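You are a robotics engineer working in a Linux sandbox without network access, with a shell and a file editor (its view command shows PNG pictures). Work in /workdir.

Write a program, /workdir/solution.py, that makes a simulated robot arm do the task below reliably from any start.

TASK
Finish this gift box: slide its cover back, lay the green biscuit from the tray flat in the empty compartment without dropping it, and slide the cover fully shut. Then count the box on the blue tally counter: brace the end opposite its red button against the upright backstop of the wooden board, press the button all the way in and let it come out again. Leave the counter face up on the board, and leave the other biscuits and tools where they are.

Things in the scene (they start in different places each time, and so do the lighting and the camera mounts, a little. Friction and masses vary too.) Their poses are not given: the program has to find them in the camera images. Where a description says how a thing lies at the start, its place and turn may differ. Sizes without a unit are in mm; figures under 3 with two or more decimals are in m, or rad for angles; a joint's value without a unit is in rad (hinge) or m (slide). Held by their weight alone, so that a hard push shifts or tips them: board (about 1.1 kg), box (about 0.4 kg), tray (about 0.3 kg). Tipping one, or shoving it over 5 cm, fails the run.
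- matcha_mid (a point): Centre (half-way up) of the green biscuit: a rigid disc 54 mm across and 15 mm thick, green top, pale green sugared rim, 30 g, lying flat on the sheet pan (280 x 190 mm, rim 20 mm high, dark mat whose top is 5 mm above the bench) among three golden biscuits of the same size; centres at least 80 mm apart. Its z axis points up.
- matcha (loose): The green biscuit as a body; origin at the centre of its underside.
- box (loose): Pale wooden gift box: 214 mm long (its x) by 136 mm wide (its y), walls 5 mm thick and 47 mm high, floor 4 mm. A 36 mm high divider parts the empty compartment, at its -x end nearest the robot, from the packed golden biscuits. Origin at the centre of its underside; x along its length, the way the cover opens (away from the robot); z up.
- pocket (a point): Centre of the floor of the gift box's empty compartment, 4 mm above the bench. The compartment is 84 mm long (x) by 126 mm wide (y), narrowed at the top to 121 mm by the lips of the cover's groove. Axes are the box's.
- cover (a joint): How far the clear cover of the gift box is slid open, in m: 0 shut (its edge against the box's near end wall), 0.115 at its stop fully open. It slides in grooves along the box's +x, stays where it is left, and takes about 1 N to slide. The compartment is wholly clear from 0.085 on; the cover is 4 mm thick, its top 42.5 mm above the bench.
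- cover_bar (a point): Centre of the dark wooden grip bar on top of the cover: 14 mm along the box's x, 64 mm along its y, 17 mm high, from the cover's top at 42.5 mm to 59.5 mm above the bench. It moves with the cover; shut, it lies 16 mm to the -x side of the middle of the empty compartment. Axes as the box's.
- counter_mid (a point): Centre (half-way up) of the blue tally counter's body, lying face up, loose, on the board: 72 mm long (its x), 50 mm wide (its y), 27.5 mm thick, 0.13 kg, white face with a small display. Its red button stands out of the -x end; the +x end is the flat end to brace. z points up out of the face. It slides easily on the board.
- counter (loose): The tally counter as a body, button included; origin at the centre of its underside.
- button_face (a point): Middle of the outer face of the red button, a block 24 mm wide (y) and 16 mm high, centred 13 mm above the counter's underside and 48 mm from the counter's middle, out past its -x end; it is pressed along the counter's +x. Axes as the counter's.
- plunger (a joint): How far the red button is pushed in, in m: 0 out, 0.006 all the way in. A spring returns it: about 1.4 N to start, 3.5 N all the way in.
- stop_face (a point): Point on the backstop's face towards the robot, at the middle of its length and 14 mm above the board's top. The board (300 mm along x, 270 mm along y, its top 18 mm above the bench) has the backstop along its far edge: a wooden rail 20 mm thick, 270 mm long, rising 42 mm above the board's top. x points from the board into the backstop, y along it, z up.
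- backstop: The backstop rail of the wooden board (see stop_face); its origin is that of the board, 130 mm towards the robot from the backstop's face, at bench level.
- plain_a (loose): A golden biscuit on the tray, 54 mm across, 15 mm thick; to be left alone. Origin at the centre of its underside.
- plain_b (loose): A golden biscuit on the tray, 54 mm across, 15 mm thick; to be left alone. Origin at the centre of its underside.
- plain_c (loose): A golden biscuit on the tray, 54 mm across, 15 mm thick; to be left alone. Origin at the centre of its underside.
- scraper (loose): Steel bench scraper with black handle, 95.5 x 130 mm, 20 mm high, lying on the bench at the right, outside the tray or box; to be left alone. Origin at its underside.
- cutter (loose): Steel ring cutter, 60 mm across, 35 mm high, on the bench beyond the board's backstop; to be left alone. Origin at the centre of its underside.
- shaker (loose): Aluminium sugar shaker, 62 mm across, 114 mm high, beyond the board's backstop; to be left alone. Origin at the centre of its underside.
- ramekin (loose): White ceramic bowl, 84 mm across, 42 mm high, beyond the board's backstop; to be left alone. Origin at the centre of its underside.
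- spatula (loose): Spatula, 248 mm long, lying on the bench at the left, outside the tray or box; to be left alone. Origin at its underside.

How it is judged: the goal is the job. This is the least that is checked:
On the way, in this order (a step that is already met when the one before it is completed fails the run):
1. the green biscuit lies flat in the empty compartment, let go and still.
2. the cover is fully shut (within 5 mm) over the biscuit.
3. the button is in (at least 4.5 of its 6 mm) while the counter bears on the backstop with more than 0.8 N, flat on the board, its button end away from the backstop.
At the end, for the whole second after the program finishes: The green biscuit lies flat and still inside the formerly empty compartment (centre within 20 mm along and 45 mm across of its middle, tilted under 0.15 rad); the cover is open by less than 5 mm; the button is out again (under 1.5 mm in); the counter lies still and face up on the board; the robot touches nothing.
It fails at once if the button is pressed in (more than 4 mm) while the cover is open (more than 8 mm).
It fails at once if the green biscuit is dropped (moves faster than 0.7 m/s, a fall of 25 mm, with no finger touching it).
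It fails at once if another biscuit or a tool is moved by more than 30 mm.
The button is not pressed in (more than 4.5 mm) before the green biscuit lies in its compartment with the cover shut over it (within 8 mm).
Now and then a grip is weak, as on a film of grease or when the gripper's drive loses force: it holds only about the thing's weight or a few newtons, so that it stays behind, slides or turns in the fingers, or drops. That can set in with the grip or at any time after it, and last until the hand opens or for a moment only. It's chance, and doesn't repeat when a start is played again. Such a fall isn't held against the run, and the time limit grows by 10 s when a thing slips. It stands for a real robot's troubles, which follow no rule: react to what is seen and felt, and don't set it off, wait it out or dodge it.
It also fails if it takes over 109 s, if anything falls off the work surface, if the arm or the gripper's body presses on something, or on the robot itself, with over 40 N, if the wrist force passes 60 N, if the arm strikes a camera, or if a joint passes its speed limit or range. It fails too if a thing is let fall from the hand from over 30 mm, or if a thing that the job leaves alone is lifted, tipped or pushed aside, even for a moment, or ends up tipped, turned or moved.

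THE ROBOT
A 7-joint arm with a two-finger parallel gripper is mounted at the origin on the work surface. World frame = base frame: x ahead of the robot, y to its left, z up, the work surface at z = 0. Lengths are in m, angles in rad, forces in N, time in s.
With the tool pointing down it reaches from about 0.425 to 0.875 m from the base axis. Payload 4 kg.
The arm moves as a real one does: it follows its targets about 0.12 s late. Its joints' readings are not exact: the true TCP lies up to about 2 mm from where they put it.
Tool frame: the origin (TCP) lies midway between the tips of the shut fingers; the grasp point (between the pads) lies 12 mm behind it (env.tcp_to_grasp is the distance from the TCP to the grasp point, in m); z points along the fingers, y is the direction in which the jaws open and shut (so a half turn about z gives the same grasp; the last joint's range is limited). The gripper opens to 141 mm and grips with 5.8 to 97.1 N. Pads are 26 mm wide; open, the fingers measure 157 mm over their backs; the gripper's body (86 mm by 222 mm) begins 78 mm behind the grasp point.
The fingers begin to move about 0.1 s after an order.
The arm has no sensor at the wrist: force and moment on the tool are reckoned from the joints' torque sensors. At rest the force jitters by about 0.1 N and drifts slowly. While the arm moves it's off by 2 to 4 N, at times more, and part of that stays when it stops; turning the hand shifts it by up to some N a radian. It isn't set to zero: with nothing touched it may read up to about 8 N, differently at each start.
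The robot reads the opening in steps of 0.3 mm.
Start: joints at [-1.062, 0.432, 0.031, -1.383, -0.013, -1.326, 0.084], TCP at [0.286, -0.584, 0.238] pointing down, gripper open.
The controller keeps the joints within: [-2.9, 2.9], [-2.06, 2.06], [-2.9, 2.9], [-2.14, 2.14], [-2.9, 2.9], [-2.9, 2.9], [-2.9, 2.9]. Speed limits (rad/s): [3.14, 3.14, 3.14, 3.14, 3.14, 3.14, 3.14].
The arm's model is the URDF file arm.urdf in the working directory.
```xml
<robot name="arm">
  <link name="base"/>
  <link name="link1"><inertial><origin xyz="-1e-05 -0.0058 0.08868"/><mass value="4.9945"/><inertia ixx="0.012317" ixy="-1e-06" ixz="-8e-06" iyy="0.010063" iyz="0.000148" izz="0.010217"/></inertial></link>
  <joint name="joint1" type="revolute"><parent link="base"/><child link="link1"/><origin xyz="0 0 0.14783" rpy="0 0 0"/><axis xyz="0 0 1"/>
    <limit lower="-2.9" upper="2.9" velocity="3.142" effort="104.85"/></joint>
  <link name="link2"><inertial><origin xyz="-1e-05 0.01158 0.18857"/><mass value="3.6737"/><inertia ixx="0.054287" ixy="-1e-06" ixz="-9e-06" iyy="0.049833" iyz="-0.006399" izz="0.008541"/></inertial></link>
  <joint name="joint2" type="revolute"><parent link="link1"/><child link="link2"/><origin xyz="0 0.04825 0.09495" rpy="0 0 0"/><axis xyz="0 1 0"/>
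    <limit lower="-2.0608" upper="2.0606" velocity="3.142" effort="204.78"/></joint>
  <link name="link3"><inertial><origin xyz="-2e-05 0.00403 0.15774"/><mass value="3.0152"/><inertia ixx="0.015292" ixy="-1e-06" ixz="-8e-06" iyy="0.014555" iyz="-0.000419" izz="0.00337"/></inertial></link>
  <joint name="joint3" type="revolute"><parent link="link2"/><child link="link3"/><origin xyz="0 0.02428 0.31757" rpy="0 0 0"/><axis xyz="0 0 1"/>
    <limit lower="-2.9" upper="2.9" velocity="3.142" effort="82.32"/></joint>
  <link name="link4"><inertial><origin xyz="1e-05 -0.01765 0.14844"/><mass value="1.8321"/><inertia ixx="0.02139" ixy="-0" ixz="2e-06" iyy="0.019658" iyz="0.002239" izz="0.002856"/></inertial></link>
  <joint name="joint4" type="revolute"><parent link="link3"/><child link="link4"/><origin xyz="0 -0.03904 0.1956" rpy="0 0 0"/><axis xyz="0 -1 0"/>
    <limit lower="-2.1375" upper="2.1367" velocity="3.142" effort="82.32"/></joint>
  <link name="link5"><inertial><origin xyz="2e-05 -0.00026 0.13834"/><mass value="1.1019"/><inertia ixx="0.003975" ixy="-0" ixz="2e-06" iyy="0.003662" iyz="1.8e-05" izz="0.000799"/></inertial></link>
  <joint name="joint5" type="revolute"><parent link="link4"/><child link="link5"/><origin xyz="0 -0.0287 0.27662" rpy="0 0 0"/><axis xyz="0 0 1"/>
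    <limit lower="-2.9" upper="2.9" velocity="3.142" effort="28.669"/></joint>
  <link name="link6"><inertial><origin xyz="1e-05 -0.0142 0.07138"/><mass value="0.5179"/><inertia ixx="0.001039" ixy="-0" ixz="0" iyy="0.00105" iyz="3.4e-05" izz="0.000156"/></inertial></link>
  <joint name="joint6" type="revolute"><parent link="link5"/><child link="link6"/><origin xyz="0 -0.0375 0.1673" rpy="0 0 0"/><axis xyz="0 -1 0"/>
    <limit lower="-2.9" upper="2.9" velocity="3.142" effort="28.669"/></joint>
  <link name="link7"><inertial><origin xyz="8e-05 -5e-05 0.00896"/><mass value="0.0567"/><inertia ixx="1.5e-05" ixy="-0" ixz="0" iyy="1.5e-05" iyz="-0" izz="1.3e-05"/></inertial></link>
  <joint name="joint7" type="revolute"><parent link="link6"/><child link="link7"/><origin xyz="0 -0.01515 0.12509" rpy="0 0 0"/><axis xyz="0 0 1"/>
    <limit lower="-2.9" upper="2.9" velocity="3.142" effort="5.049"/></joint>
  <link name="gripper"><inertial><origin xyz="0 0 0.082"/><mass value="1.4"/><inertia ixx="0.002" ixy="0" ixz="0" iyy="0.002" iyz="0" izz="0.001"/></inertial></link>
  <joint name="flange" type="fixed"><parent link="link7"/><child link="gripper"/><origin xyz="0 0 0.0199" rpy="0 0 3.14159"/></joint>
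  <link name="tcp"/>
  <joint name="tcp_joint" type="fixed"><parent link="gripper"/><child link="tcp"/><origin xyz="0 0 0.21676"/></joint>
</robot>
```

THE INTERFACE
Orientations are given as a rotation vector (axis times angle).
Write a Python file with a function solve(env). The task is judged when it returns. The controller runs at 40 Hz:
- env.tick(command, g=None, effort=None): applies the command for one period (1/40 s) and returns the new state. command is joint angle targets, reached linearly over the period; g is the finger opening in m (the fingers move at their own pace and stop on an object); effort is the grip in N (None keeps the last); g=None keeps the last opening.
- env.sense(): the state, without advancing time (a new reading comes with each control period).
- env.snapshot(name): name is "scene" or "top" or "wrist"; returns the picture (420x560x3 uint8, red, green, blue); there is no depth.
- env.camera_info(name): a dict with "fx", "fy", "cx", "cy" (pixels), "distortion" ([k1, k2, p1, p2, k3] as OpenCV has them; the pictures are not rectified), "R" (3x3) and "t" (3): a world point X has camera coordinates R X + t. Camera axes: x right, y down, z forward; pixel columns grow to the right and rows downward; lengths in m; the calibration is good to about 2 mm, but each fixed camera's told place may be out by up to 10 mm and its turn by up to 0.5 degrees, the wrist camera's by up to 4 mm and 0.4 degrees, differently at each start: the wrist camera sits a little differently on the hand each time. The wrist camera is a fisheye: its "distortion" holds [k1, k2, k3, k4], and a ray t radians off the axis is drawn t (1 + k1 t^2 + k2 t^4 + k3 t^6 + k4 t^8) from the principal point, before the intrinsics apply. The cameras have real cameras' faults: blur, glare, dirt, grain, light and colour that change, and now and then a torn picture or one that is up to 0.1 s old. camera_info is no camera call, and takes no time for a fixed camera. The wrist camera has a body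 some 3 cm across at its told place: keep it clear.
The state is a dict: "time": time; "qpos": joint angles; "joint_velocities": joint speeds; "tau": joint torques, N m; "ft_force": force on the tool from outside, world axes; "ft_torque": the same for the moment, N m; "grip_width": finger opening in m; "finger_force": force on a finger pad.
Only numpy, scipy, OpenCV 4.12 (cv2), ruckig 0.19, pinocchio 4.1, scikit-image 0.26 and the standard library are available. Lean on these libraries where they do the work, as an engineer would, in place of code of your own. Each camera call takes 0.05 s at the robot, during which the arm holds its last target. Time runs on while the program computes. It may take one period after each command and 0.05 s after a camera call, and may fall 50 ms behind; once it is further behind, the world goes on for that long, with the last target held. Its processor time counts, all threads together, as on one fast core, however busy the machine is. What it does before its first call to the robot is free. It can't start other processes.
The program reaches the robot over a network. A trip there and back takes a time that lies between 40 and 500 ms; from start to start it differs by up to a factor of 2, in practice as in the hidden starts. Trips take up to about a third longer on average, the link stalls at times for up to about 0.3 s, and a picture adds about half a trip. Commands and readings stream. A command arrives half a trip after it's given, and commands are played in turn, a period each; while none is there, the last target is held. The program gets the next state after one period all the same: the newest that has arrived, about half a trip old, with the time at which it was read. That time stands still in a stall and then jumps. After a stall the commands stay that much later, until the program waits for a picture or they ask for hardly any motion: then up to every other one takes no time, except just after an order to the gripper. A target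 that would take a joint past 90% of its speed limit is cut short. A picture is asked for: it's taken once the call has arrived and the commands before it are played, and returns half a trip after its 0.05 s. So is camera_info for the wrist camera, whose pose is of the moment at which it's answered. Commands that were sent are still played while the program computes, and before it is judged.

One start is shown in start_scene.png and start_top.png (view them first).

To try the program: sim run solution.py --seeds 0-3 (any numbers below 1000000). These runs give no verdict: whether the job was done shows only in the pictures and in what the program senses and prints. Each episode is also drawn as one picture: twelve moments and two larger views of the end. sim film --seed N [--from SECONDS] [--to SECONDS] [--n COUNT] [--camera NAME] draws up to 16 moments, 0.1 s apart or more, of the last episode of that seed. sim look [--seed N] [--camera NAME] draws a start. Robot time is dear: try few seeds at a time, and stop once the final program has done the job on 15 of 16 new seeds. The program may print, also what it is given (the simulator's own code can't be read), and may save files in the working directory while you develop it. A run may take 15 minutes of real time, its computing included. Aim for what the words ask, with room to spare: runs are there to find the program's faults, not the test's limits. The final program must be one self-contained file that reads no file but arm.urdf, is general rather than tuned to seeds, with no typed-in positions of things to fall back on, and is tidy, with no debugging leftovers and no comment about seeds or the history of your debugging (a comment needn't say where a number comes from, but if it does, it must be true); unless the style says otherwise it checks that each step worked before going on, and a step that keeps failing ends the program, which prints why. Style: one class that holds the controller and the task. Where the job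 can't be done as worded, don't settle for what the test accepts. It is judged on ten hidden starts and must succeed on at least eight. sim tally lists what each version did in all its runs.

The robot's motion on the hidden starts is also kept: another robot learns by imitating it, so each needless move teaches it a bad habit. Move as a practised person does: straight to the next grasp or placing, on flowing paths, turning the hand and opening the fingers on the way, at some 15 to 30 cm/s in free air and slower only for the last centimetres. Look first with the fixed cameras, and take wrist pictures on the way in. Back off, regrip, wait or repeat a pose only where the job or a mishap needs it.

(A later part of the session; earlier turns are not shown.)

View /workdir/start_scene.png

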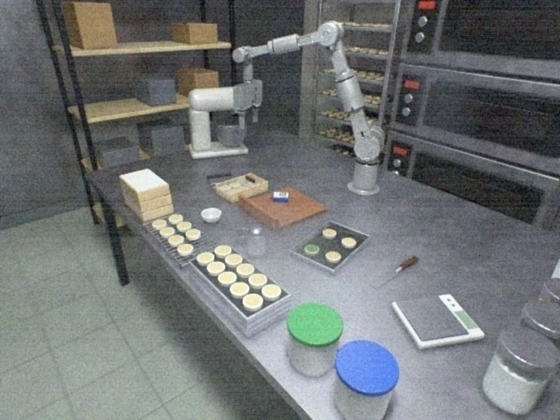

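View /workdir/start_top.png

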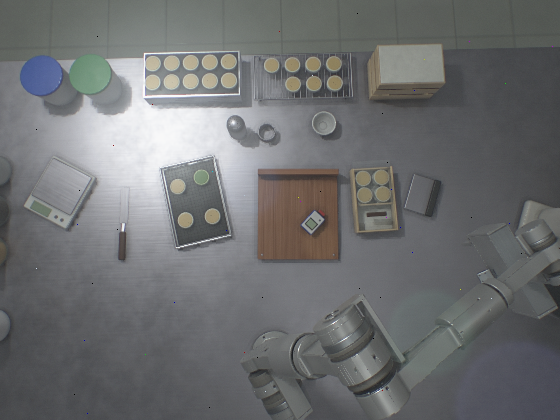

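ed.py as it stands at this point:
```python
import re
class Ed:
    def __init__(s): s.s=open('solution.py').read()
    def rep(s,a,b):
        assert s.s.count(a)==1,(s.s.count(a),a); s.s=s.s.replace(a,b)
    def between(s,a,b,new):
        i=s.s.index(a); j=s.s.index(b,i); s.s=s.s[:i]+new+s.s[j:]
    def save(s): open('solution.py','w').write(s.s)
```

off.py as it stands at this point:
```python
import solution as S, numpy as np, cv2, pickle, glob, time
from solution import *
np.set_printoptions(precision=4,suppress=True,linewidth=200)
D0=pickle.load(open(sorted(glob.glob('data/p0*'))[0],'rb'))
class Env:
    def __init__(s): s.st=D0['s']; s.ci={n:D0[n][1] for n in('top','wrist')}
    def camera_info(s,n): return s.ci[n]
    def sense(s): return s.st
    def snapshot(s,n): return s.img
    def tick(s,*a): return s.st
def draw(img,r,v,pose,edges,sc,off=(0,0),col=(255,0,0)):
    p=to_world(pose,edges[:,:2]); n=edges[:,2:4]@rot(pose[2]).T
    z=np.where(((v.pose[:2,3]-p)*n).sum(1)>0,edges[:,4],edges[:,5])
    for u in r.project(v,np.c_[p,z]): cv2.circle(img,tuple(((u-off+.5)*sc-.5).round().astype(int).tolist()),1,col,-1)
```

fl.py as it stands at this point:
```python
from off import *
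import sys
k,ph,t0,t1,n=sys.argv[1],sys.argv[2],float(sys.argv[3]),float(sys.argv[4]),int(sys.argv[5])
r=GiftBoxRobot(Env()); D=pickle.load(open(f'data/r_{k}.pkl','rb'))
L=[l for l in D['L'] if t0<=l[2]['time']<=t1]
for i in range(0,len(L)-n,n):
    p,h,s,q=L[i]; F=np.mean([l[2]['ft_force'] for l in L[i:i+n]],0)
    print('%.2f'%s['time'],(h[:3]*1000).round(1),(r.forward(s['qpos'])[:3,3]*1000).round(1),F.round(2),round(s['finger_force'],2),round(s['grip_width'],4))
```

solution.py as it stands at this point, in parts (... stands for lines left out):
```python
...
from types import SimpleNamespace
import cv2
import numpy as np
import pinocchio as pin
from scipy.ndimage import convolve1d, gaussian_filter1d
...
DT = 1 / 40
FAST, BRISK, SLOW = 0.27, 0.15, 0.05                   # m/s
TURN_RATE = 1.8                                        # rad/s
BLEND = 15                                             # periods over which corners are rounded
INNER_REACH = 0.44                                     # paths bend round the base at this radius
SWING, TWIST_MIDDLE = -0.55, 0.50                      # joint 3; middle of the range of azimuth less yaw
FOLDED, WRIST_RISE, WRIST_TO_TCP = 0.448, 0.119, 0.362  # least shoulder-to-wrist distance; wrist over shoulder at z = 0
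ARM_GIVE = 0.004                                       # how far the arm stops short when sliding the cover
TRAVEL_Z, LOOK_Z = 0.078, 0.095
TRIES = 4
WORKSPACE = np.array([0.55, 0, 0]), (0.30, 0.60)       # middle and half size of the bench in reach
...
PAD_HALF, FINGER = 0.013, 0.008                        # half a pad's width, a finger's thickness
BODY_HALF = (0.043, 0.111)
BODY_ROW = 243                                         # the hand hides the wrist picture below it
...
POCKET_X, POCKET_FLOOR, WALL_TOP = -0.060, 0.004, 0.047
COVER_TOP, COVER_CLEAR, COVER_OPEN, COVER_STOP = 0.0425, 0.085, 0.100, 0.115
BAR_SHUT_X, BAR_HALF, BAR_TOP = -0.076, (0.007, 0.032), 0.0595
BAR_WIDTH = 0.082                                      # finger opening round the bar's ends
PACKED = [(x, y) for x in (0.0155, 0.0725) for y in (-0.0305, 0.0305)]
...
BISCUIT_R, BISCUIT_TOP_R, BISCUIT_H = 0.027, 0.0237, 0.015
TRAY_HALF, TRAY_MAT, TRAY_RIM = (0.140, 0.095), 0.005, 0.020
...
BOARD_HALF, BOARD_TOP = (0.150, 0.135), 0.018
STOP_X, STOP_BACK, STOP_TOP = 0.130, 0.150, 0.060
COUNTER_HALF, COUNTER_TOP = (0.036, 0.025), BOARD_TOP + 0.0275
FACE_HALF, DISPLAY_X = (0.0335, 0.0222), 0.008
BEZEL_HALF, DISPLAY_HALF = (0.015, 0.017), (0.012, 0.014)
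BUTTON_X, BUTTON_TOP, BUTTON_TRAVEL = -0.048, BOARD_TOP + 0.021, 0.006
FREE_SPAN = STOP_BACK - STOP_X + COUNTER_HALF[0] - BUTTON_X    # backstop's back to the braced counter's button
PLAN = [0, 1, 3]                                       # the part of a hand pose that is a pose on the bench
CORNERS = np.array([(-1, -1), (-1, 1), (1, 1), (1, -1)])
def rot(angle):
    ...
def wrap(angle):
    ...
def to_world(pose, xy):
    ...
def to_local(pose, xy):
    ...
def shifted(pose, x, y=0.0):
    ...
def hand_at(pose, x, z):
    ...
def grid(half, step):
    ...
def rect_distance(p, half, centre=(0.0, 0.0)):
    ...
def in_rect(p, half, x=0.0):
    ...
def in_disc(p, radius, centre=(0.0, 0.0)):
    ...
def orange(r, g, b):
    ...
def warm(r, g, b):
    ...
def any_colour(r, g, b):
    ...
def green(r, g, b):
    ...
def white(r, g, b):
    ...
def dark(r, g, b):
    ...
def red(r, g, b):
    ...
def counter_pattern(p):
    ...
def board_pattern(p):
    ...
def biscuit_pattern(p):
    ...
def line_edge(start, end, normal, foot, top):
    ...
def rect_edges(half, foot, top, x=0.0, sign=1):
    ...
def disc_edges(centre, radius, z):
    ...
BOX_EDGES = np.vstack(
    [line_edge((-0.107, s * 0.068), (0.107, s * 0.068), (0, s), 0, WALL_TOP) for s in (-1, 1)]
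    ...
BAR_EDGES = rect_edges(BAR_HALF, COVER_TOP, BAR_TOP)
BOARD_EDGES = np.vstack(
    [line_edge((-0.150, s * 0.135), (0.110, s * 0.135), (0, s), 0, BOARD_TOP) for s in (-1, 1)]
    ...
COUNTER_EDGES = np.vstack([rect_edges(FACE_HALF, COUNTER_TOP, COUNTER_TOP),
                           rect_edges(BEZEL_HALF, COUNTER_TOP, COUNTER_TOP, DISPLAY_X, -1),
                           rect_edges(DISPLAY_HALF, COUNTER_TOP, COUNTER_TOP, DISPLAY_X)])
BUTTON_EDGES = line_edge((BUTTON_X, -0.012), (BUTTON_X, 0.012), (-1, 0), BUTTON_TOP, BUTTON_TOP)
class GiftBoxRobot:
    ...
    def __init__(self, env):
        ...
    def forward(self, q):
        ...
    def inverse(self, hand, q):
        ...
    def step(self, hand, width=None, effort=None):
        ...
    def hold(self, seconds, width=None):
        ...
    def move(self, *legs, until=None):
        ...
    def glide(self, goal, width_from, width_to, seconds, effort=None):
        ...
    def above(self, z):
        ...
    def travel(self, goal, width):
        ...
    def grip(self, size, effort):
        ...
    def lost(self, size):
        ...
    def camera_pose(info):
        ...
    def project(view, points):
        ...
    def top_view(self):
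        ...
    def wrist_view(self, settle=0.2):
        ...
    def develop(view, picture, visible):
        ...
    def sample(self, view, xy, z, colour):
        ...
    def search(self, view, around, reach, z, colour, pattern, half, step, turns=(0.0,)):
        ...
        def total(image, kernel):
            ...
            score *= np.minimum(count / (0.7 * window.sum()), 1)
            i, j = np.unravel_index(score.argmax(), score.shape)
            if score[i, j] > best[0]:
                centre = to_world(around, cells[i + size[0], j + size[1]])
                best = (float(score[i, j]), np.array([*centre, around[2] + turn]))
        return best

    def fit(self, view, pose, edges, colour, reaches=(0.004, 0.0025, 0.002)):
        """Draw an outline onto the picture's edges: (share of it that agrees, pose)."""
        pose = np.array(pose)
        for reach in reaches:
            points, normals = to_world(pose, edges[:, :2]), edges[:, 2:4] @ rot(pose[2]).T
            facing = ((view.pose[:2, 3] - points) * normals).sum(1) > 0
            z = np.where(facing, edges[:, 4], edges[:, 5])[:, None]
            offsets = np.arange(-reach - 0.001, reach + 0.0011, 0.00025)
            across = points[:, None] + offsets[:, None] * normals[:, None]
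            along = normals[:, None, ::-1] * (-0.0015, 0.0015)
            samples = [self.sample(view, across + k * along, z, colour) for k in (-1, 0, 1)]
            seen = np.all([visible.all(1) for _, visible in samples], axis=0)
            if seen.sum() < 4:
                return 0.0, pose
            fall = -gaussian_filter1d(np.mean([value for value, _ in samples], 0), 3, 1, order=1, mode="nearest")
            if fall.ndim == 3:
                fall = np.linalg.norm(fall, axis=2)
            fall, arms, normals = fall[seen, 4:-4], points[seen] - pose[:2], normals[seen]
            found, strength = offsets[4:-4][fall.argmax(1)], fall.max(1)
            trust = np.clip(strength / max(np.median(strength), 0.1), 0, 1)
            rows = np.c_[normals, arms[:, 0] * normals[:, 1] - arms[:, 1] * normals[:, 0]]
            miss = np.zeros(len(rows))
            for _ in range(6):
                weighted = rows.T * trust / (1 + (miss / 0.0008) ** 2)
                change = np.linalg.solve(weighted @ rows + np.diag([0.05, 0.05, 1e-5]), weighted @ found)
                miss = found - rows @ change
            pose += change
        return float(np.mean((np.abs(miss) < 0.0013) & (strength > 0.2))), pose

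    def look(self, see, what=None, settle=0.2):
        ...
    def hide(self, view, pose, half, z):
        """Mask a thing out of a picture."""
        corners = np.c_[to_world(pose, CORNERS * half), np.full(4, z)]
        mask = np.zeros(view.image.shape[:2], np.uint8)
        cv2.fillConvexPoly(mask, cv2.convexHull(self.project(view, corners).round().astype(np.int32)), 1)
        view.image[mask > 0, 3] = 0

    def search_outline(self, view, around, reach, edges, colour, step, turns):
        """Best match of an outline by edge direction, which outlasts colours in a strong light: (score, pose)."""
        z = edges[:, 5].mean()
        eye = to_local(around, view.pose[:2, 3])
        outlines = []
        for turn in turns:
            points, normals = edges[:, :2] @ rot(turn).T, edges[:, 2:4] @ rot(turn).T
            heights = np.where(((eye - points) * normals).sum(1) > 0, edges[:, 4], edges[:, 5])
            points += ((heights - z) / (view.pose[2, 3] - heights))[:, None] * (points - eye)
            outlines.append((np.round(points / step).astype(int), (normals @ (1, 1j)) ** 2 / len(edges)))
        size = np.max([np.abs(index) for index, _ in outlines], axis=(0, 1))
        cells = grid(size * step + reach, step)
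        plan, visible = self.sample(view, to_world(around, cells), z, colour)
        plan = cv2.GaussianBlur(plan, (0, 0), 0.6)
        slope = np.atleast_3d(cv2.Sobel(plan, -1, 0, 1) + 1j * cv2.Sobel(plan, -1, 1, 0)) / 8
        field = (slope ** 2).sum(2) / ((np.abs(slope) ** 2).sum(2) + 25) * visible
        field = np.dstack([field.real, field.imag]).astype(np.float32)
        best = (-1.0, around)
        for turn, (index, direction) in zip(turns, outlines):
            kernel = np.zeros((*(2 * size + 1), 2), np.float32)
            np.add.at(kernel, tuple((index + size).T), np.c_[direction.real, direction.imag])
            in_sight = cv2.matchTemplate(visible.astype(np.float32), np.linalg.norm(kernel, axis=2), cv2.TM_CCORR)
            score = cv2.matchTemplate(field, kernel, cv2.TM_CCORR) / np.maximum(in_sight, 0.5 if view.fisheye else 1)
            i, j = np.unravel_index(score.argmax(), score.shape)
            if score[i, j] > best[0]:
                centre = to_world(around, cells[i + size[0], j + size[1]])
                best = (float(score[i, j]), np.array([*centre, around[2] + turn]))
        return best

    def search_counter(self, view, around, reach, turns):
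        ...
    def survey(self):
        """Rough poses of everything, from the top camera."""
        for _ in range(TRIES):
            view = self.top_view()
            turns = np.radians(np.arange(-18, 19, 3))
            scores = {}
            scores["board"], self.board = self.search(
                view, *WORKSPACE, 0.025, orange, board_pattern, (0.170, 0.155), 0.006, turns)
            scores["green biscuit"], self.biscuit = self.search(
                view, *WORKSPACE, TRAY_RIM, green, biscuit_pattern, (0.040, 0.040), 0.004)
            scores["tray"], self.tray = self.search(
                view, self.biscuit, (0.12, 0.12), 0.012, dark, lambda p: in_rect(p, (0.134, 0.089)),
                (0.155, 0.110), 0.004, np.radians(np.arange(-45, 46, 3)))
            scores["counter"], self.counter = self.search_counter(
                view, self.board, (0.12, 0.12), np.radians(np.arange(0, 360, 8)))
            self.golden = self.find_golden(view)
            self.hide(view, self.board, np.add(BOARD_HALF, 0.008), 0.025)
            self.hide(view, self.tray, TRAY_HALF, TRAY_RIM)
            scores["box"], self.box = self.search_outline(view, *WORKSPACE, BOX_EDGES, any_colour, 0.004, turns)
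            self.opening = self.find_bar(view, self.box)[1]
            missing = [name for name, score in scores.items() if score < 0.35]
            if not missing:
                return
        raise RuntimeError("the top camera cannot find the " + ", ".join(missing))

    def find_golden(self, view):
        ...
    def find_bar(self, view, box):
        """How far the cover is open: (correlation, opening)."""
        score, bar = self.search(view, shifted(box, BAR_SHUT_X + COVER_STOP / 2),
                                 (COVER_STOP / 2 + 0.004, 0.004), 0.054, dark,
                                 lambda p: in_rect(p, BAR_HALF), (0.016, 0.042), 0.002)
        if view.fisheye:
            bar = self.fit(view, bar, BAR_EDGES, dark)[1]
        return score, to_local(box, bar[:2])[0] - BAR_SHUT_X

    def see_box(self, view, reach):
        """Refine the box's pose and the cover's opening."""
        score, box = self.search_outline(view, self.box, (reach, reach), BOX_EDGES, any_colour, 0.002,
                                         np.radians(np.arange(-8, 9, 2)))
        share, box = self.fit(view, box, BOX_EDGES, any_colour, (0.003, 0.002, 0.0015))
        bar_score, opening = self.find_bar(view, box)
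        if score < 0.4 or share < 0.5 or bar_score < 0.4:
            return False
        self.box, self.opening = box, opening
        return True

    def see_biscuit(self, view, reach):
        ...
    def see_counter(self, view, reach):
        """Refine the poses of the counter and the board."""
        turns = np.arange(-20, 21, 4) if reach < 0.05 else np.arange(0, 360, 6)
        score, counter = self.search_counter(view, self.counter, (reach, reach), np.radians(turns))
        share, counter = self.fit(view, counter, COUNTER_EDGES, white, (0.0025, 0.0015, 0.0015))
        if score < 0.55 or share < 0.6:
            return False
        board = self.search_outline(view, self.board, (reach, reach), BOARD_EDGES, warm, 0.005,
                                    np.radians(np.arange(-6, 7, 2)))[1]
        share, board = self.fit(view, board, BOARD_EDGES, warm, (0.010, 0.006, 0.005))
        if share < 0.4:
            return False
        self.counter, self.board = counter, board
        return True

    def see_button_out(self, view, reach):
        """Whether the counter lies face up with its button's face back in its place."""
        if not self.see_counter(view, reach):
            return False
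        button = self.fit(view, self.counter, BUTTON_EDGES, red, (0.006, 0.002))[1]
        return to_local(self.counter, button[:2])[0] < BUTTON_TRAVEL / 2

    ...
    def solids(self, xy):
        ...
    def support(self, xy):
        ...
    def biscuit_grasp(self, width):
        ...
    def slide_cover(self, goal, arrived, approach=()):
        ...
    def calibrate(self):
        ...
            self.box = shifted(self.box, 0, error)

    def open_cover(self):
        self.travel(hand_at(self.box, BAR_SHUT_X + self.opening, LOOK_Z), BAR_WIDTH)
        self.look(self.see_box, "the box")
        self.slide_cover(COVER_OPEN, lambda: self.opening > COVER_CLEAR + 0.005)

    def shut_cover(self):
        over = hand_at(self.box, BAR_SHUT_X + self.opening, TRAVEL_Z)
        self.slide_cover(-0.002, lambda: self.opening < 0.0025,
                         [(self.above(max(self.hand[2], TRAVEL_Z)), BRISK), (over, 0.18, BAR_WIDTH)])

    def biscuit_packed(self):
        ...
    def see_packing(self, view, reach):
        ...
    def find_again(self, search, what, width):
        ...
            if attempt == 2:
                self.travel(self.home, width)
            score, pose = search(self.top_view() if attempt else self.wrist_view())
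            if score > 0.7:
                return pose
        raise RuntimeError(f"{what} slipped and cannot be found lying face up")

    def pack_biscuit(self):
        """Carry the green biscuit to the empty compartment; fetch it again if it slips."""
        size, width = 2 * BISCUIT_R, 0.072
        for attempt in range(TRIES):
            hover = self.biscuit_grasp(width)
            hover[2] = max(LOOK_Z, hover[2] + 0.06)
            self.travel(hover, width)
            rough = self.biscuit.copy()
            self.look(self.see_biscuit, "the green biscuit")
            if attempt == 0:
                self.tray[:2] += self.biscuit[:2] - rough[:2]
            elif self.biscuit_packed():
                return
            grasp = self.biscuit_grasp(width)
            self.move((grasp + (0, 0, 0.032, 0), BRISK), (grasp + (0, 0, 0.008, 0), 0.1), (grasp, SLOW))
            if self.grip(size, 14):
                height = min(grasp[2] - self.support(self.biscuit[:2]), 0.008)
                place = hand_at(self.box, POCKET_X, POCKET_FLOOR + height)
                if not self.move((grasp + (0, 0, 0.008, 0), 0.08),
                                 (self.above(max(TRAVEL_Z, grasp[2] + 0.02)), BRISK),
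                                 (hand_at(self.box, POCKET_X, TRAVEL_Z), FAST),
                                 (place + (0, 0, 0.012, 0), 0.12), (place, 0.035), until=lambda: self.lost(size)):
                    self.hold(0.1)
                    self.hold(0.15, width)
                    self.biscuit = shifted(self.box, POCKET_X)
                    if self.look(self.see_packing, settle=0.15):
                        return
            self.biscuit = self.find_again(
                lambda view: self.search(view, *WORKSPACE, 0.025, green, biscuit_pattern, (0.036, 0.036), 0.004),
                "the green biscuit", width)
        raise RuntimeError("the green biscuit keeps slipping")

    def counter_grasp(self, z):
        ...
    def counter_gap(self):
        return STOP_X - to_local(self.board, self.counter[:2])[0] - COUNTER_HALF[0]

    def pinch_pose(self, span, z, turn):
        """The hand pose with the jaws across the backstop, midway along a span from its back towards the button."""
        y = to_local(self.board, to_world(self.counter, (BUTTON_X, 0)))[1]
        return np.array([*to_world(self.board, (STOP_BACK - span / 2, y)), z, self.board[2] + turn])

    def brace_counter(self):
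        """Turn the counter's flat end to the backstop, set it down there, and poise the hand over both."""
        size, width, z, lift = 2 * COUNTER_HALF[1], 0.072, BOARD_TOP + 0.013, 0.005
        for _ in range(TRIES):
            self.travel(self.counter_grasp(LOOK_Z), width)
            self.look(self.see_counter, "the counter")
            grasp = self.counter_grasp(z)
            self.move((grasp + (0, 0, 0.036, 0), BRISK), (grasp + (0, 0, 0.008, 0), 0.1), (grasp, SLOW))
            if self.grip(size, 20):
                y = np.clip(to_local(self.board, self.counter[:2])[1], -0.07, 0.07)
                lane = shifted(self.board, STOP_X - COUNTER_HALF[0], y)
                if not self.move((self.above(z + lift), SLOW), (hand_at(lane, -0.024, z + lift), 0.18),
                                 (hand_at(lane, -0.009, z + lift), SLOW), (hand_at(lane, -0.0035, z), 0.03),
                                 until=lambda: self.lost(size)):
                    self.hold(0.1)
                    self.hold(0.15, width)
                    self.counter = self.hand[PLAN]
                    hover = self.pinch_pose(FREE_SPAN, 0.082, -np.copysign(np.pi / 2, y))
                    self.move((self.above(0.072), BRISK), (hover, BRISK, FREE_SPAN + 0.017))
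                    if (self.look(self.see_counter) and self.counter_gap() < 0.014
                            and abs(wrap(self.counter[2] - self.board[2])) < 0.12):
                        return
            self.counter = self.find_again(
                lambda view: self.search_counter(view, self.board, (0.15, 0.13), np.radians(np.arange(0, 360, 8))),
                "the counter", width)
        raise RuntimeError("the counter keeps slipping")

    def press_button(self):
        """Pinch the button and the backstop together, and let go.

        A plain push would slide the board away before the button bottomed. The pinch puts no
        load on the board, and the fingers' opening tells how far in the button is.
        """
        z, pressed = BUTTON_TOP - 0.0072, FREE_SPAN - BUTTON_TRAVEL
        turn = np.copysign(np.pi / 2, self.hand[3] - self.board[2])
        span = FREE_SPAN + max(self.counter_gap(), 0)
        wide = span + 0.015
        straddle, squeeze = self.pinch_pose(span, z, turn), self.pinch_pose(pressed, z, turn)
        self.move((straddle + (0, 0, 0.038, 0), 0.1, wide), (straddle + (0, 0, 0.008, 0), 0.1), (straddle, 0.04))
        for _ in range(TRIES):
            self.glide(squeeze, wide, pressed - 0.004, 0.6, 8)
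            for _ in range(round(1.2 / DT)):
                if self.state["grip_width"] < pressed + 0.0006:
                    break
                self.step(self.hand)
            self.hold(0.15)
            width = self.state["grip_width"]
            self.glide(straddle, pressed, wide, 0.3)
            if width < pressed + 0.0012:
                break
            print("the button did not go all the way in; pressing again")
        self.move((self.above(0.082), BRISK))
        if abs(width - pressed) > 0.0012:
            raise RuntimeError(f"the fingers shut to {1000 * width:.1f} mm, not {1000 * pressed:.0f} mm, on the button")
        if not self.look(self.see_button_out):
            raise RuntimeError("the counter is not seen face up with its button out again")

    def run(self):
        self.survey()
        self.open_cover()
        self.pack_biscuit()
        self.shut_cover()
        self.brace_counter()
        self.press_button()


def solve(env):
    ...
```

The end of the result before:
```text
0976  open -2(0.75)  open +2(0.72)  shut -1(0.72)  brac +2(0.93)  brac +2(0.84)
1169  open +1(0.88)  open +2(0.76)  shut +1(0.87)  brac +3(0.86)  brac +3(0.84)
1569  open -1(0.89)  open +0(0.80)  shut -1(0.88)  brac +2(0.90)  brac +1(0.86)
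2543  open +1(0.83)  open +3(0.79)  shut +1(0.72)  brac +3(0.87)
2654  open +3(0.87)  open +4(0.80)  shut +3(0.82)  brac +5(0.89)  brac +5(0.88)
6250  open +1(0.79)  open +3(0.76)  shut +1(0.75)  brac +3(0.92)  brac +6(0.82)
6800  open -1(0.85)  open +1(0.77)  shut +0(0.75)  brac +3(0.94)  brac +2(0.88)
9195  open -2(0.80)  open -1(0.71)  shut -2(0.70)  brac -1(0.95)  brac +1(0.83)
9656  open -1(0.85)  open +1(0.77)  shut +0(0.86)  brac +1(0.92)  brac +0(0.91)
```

```bash
cd /workdir; python - <<'E'
from ed import Ed
e=Ed()
e.rep('''    def fit(self, view, pose, edges, colour, reaches=(0.004, 0.0025, 0.002)):
        """Draw an outline onto the picture's edges: (share of it that agrees, pose)."""
''','''    def fit(self, view, pose, edges, colour, reaches, large=False):
        """Draw an outline onto the picture's edges: (share of it that agrees, pose).

        The apparent size of a large thing also corrects the height of the view's camera.
        """
''')
e.rep("""            rows = np.c_[normals, arms[:, 0] * normals[:, 1] - arms[:, 1] * normals[:, 0]]
""","""            outward = ((points[seen] - view.pose[:2, 3]) * normals).sum(1) / (view.pose[2, 3] - z[seen, 0])
            rows = np.c_[normals, arms[:, 0] * normals[:, 1] - arms[:, 1] * normals[:, 0], -outward * large]
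""")
e.rep("np.diag([0.05, 0.05, 1e-5])","np.diag([0.05, 0.05, 1e-5, 0.2])")
e.rep("            pose += change\n","            pose += change[:3]\n            view.pose[2, 3] += change[3]\n")
e.rep("self.fit(view, bar, BAR_EDGES, dark)","self.fit(view, bar, BAR_EDGES, dark, (0.004, 0.0025, 0.002))")
e.rep("(0.003, 0.002, 0.0015))","(0.003, 0.002, 0.0015), large=True)")
e.between("        turns = np.arange(-20, 21, 4) if","    def see_button_out",'''        board = self.search_outline(view, self.board, (reach, reach), BOARD_EDGES, warm, 0.005,
                                    np.radians(np.arange(-6, 7, 2)))[1]
        board_share, board = self.fit(view, board, BOARD_EDGES, warm, (0.010, 0.006, 0.004), large=True)
        turns = np.arange(-20, 21, 4) if reach < 0.05 else np.arange(0, 360, 6)
        score, counter = self.search_counter(view, self.counter, (reach, reach), np.radians(turns))
        share, counter = self.fit(view, counter, COUNTER_EDGES, white, (0.0025, 0.0015, 0.0015))
        if board_share < 0.45 or score < 0.55 or share < 0.6:
            return False
        self.counter, self.board = counter, board
        return True

''')
e.rep("self.counter_gap() < 0.014","self.counter_gap() < 0.016")
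e.rep("(hover, BRISK, FREE_SPAN + 0.017)","(hover, BRISK, FREE_SPAN + 0.019)")
e.save()
E
cat > rall.py <<'E'
from off import *
import sys
e=Env(); r=GiftBoxRobot(e); ims=[]; log=[]
def hook(n):
    f=getattr(r,n)
    def g(*a,**k):
        o=f(*a,**k); log.append(o); return o
    setattr(r,n,g)
for n in('fit','search','search_outline'): hook(n)
for k in sys.argv[1:] or [p[7:11] for p in sorted(glob.glob('data/r_*'))]:
    D=pickle.load(open(f'data/r_{k}.pkl','rb')); last=None
    for s in D['shots']:
        ph=s['phase']
        if s['name']!='wrist' or (last is not None and np.allclose(last,s['hand']) and ph!='press_button'): continue
        last=s['hand']
        if ph=='pack_biscuit' and s['hand'][2]>.03: continue
        for n,v in s['pre'].items(): setattr(r,n,v.copy())
        r.mount=s['mount']; e.img=s['img']; e.st=s['st']; v=r.wrist_view(0); log.clear(); z0=v.pose[2,3]
        if ph in('brace_counter','press_button'):
            ok=(r.see_counter if ph[0]=='b' else r.see_button_out)(v,.03); x=(r.board,round(r.counter_gap(),4),round(to_local(r.counter,log[-1][1][:2])[0],4))
        else:
            ok=r.see_box(v,.03); x=(r.box,round(r.opening,4))
            if ph=='shut_cover':
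                im=cv2.resize(e.img[90:260,200:340],None,fx=4,fy=4,interpolation=cv2.INTER_CUBIC); draw(im,r,v,r.box,BOX_EDGES,4,(200,90),(0,0,255)); draw(im,r,v,shifted(r.box,BAR_SHUT_X+r.opening),BAR_EDGES,4,(200,90),(255,0,0)); ims.append(im)
        print(k,ph[:5],ok,[round(l[0],2) for l in log],*x,'dz %.1f'%(1000*(v.pose[2,3]-z0)))
ims=ims[:8]
while len(ims)%4: ims.append(ims[0]*0)
cv2.imwrite('m.png',np.vstack([np.hstack(ims[i:i+4]) for i in range(0,len(ims),4)])[...,::-1])
E
python rall.py; sim tally | tail -2
```

View /workdir/m.png

```text
0976 open_ True [0.71, 0.78, 0.79, 0.62] [ 0.43    0.444  -0.1175] 0.0137 dz 0.1
0976 open_ True [0.52, 0.76, 0.67, 1.0] [ 0.4297  0.4444 -0.1075] 0.1067 dz 2.0
0976 pack_ True [0.78, 0.9, 0.86, 1.0] [ 0.4294  0.4448 -0.1136] 0.1084 dz 0.1
0976 shut_ True [0.8, 0.74, 0.69, 0.55] [ 0.4306  0.4439 -0.1172] -0.0028 dz -0.3
0976 brace True [0.97, 1.0, 0.78, 1.0] [ 0.5782 -0.0573 -0.1183] 0.0724 0.0 dz 1.3
0976 brace True [0.98, 0.93, 0.81, 0.88] [ 0.5778 -0.0523 -0.1249] 0.0002 0.0 dz 2.3
0976 press True [0.98, 0.86, 0.85, 0.98, 0.8] [ 0.5779 -0.0517 -0.121 ] 0.0002 0.0007 dz 2.1
1169 open_ True [0.91, 0.94, 0.71, 0.84] [0.3911 0.3176 0.011 ] 0.0183 dz 1.3
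1169 open_ True [0.67, 0.79, 0.57, 0.52] [0.392  0.3193 0.0124] 0.1057 dz 2.0
1169 pack_ True [0.86, 0.9, 0.64, 1.0] [0.3915 0.3181 0.0108] 0.1067 dz 1.2
1169 shut_ True [0.93, 0.94, 0.61, 0.91] [0.3916 0.3162 0.0069] -0.0009 dz 1.2
1169 brace True [0.93, 0.94, 0.81, 1.0] [ 0.5694 -0.0059 -0.1006] 0.082 0.0 dz 3.2
1169 brace True [0.94, 0.91, 0.83, 1.0] [ 0.5687 -0.009  -0.0765] 0.0002 0.0 dz 2.9
1169 press True [0.95, 0.91, 0.85, 1.0, 1.0] [ 0.5692 -0.0066 -0.1001] 0.0002 -0.0002 dz 3.0
1569 open_ True [0.91, 0.93, 0.76, 0.69] [ 0.4695 -0.3507 -0.0243] 0.0023 dz -1.4
1569 open_ True [0.68, 0.86, 0.55, 1.0] [ 0.4696 -0.3487 -0.015 ] 0.1021 dz 0.1
1569 pack_ True [0.87, 0.87, 0.7, 1.0] [ 0.4692 -0.3501 -0.0185] 0.104 dz -1.5
1569 shut_ True [0.9, 0.93, 0.65, 0.78] [ 0.4692 -0.3516 -0.0196] -0.0013 dz -1.5
1569 brace True [0.95, 1.0, 0.87, 1.0] [ 0.4562 -0.0704  0.0027] 0.0149 0.0 dz 1.7
1569 brace True [0.96, 0.99, 0.88, 1.0] [ 0.4565 -0.0707  0.0018] 0.0032 0.0 dz 0.8
1569 press True [0.97, 0.99, 0.86, 1.0, 0.8] [ 0.4557 -0.0701  0.0048] -0.0005 -0.0015 dz 0.9
2543 open_ True [0.84, 0.89, 0.86, 0.81] [ 0.4147 -0.2338 -0.0366] 0.0151 dz 1.2
2543 open_ True [0.64, 0.85, 0.71, 1.0] [ 0.4152 -0.2346 -0.0227] 0.0981 dz 3.1
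2543 pack_ True [0.81, 0.83, 0.86, 1.0] [ 0.4148 -0.2365 -0.0241] 0.1 dz 0.7
2543 shut_ True [0.85, 0.78, 0.73, 0.74] [ 0.4166 -0.2379 -0.0196] -0.0031 dz 0.9
2543 brace True [0.88, 1.0, 0.82, 1.0] [0.5675 0.0759 0.0405] 0.155 0.0 dz 3.2
2654 open_ True [0.84, 0.92, 0.79, 0.59] [ 0.5882 -0.3804 -0.0462] 0.0294 dz 3.6
2654 open_ True [0.61, 0.84, 0.63, 0.54] [ 0.5895 -0.3783 -0.0348] 0.1019 dz 4.4
2654 pack_ True [0.81, 0.84, 0.74, 1.0] [ 0.589  -0.3798 -0.0406] 0.1035 dz 2.8
2654 shut_ True [0.88, 0.85, 0.69, 0.61] [ 0.5898 -0.3816 -0.0411] 0.0 dz 3.1
2654 brace True [0.92, 0.98, 0.79, 1.0] [ 0.5534  0.0494 -0.0971] 0.0206 0.0 dz 4.5
2654 brace True [0.92, 0.97, 0.89, 1.0] [ 0.5552  0.0529 -0.0914] 0.0106 0.0 dz 5.1
2654 press True [0.93, 0.98, 0.84, 1.0, 0.8] [ 0.555   0.0533 -0.0938] 0.0003 -0.0016 dz 5.3
6250 open_ True [0.83, 0.87, 0.62, 0.72] [ 0.4401 -0.3807  0.0604] 0.0116 dz 1.5
6250 open_ True [0.65, 0.85, 0.57, 0.61] [ 0.44   -0.3811  0.0759] 0.1002 dz 2.5
6250 pack_ True [0.75, 0.86, 0.87, 1.0] [ 0.4394 -0.3802  0.0702] 0.0989 dz 1.4
6250 shut_ True [0.79, 0.79, 0.65, 0.41] [ 0.4417 -0.3813  0.0707] -0.0009 dz 1.0
6250 brace True [0.92, 0.94, 0.82, 1.0] [ 0.5817  0.0014 -0.117 ] 0.0961 0.0 dz 3.1
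6250 brace True [0.9, 0.84, 0.81, 1.0] [ 0.584  -0.0019 -0.1053] 0.0069 0.0 dz 5.2
6250 press True [0.95, 0.84, 0.83, 1.0, 1.0] [ 0.5899 -0.0022 -0.1008] 0.0006 0.0008 dz 5.3
6800 open_ True [0.85, 0.91, 0.84, 0.59] [ 0.4082 -0.3205 -0.0414] 0.0176 dz -0.2
6800 open_ True [0.62, 0.83, 0.69, 0.65] [ 0.4088 -0.317  -0.0435] 0.1023 dz 0.2
6800 pack_ True [0.8, 0.84, 0.9, 1.0] [ 0.4084 -0.322  -0.0471] 0.1026 dz -0.9
6800 shut_ True [0.85, 0.84, 0.67, 0.57] [ 0.4087 -0.3235 -0.0455] -0.0011 dz -0.5
6800 brace True [0.94, 1.0, 0.87, 1.0] [0.5814 0.0945 0.0701] 0.039 0.0 dz 2.8
6800 brace True [0.94, 0.99, 0.85, 1.0] [0.582  0.0946 0.0701] 0.0014 0.0 dz 2.6
6800 press True [0.95, 1.0, 0.88, 1.0, 1.0] [0.581  0.0952 0.0733] -0.0001 -0.0004 dz 2.7
9195 open_ True [0.72, 0.89, 0.78, 0.91] [0.4046 0.3673 0.0645] 0.0152 dz -1.3
9195 open_ True [0.52, 0.77, 0.63, 0.86] [0.4047 0.3678 0.0738] 0.104 dz -1.2
9195 pack_ True [0.74, 0.83, 0.87, 1.0] [0.4044 0.3682 0.0678] 0.106 dz -2.1
9195 shut_ True [0.72, 0.76, 0.66, 1.0] [0.4068 0.3669 0.0683] -0.0037 dz -1.9
9195 brace True [0.94, 1.0, 0.79, 1.0] [ 0.56    0.0825 -0.0448] 0.1398 0.0 dz -0.8
9195 brace True [0.96, 0.87, 0.84, 1.0] [ 0.5594  0.0845 -0.0467] 0.0021 0.0 dz 1.0
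9195 press True [0.96, 0.83, 0.82, 1.0, 1.0] [ 0.5594  0.0851 -0.0437] -0.0002 0.0008 dz 1.7
9656 open_ True [0.85, 0.9, 0.69, 0.97] [0.4523 0.4278 0.0635] 0.0037 dz 0.4
9656 open_ True [0.53, 0.8, 0.6, 0.5] [0.4525 0.428  0.0818] 0.1051 dz 0.8
9656 pack_ True [0.82, 0.92, 0.79, 1.0] [0.4522 0.4296 0.0736] 0.1051 dz -0.3
9656 shut_ True [0.91, 0.91, 0.65, 0.57] [0.4525 0.4291 0.0709] -0.0008 dz -0.2
9656 brace True [0.95, 1.0, 0.85, 1.0] [0.4753 0.0903 0.0356] 0.0453 0.0 dz 1.0
9656 brace True [0.97, 1.0, 0.85, 1.0] [0.4753 0.0908 0.0357] 0.0049 0.0 dz 0.6
9656 press True [0.97, 1.0, 0.86, 1.0, 1.0] [0.4747 0.091  0.0375] -0.0006 -0.0004 dz 0.7
version 6, dev.py: 6 runs, on seeds 6,9,11,38,45,47; peak wrist force 14 N, highest fall 0 mm, largest shift of a thing to be left alone 0 mm
The program as it stands hasn't run.
```

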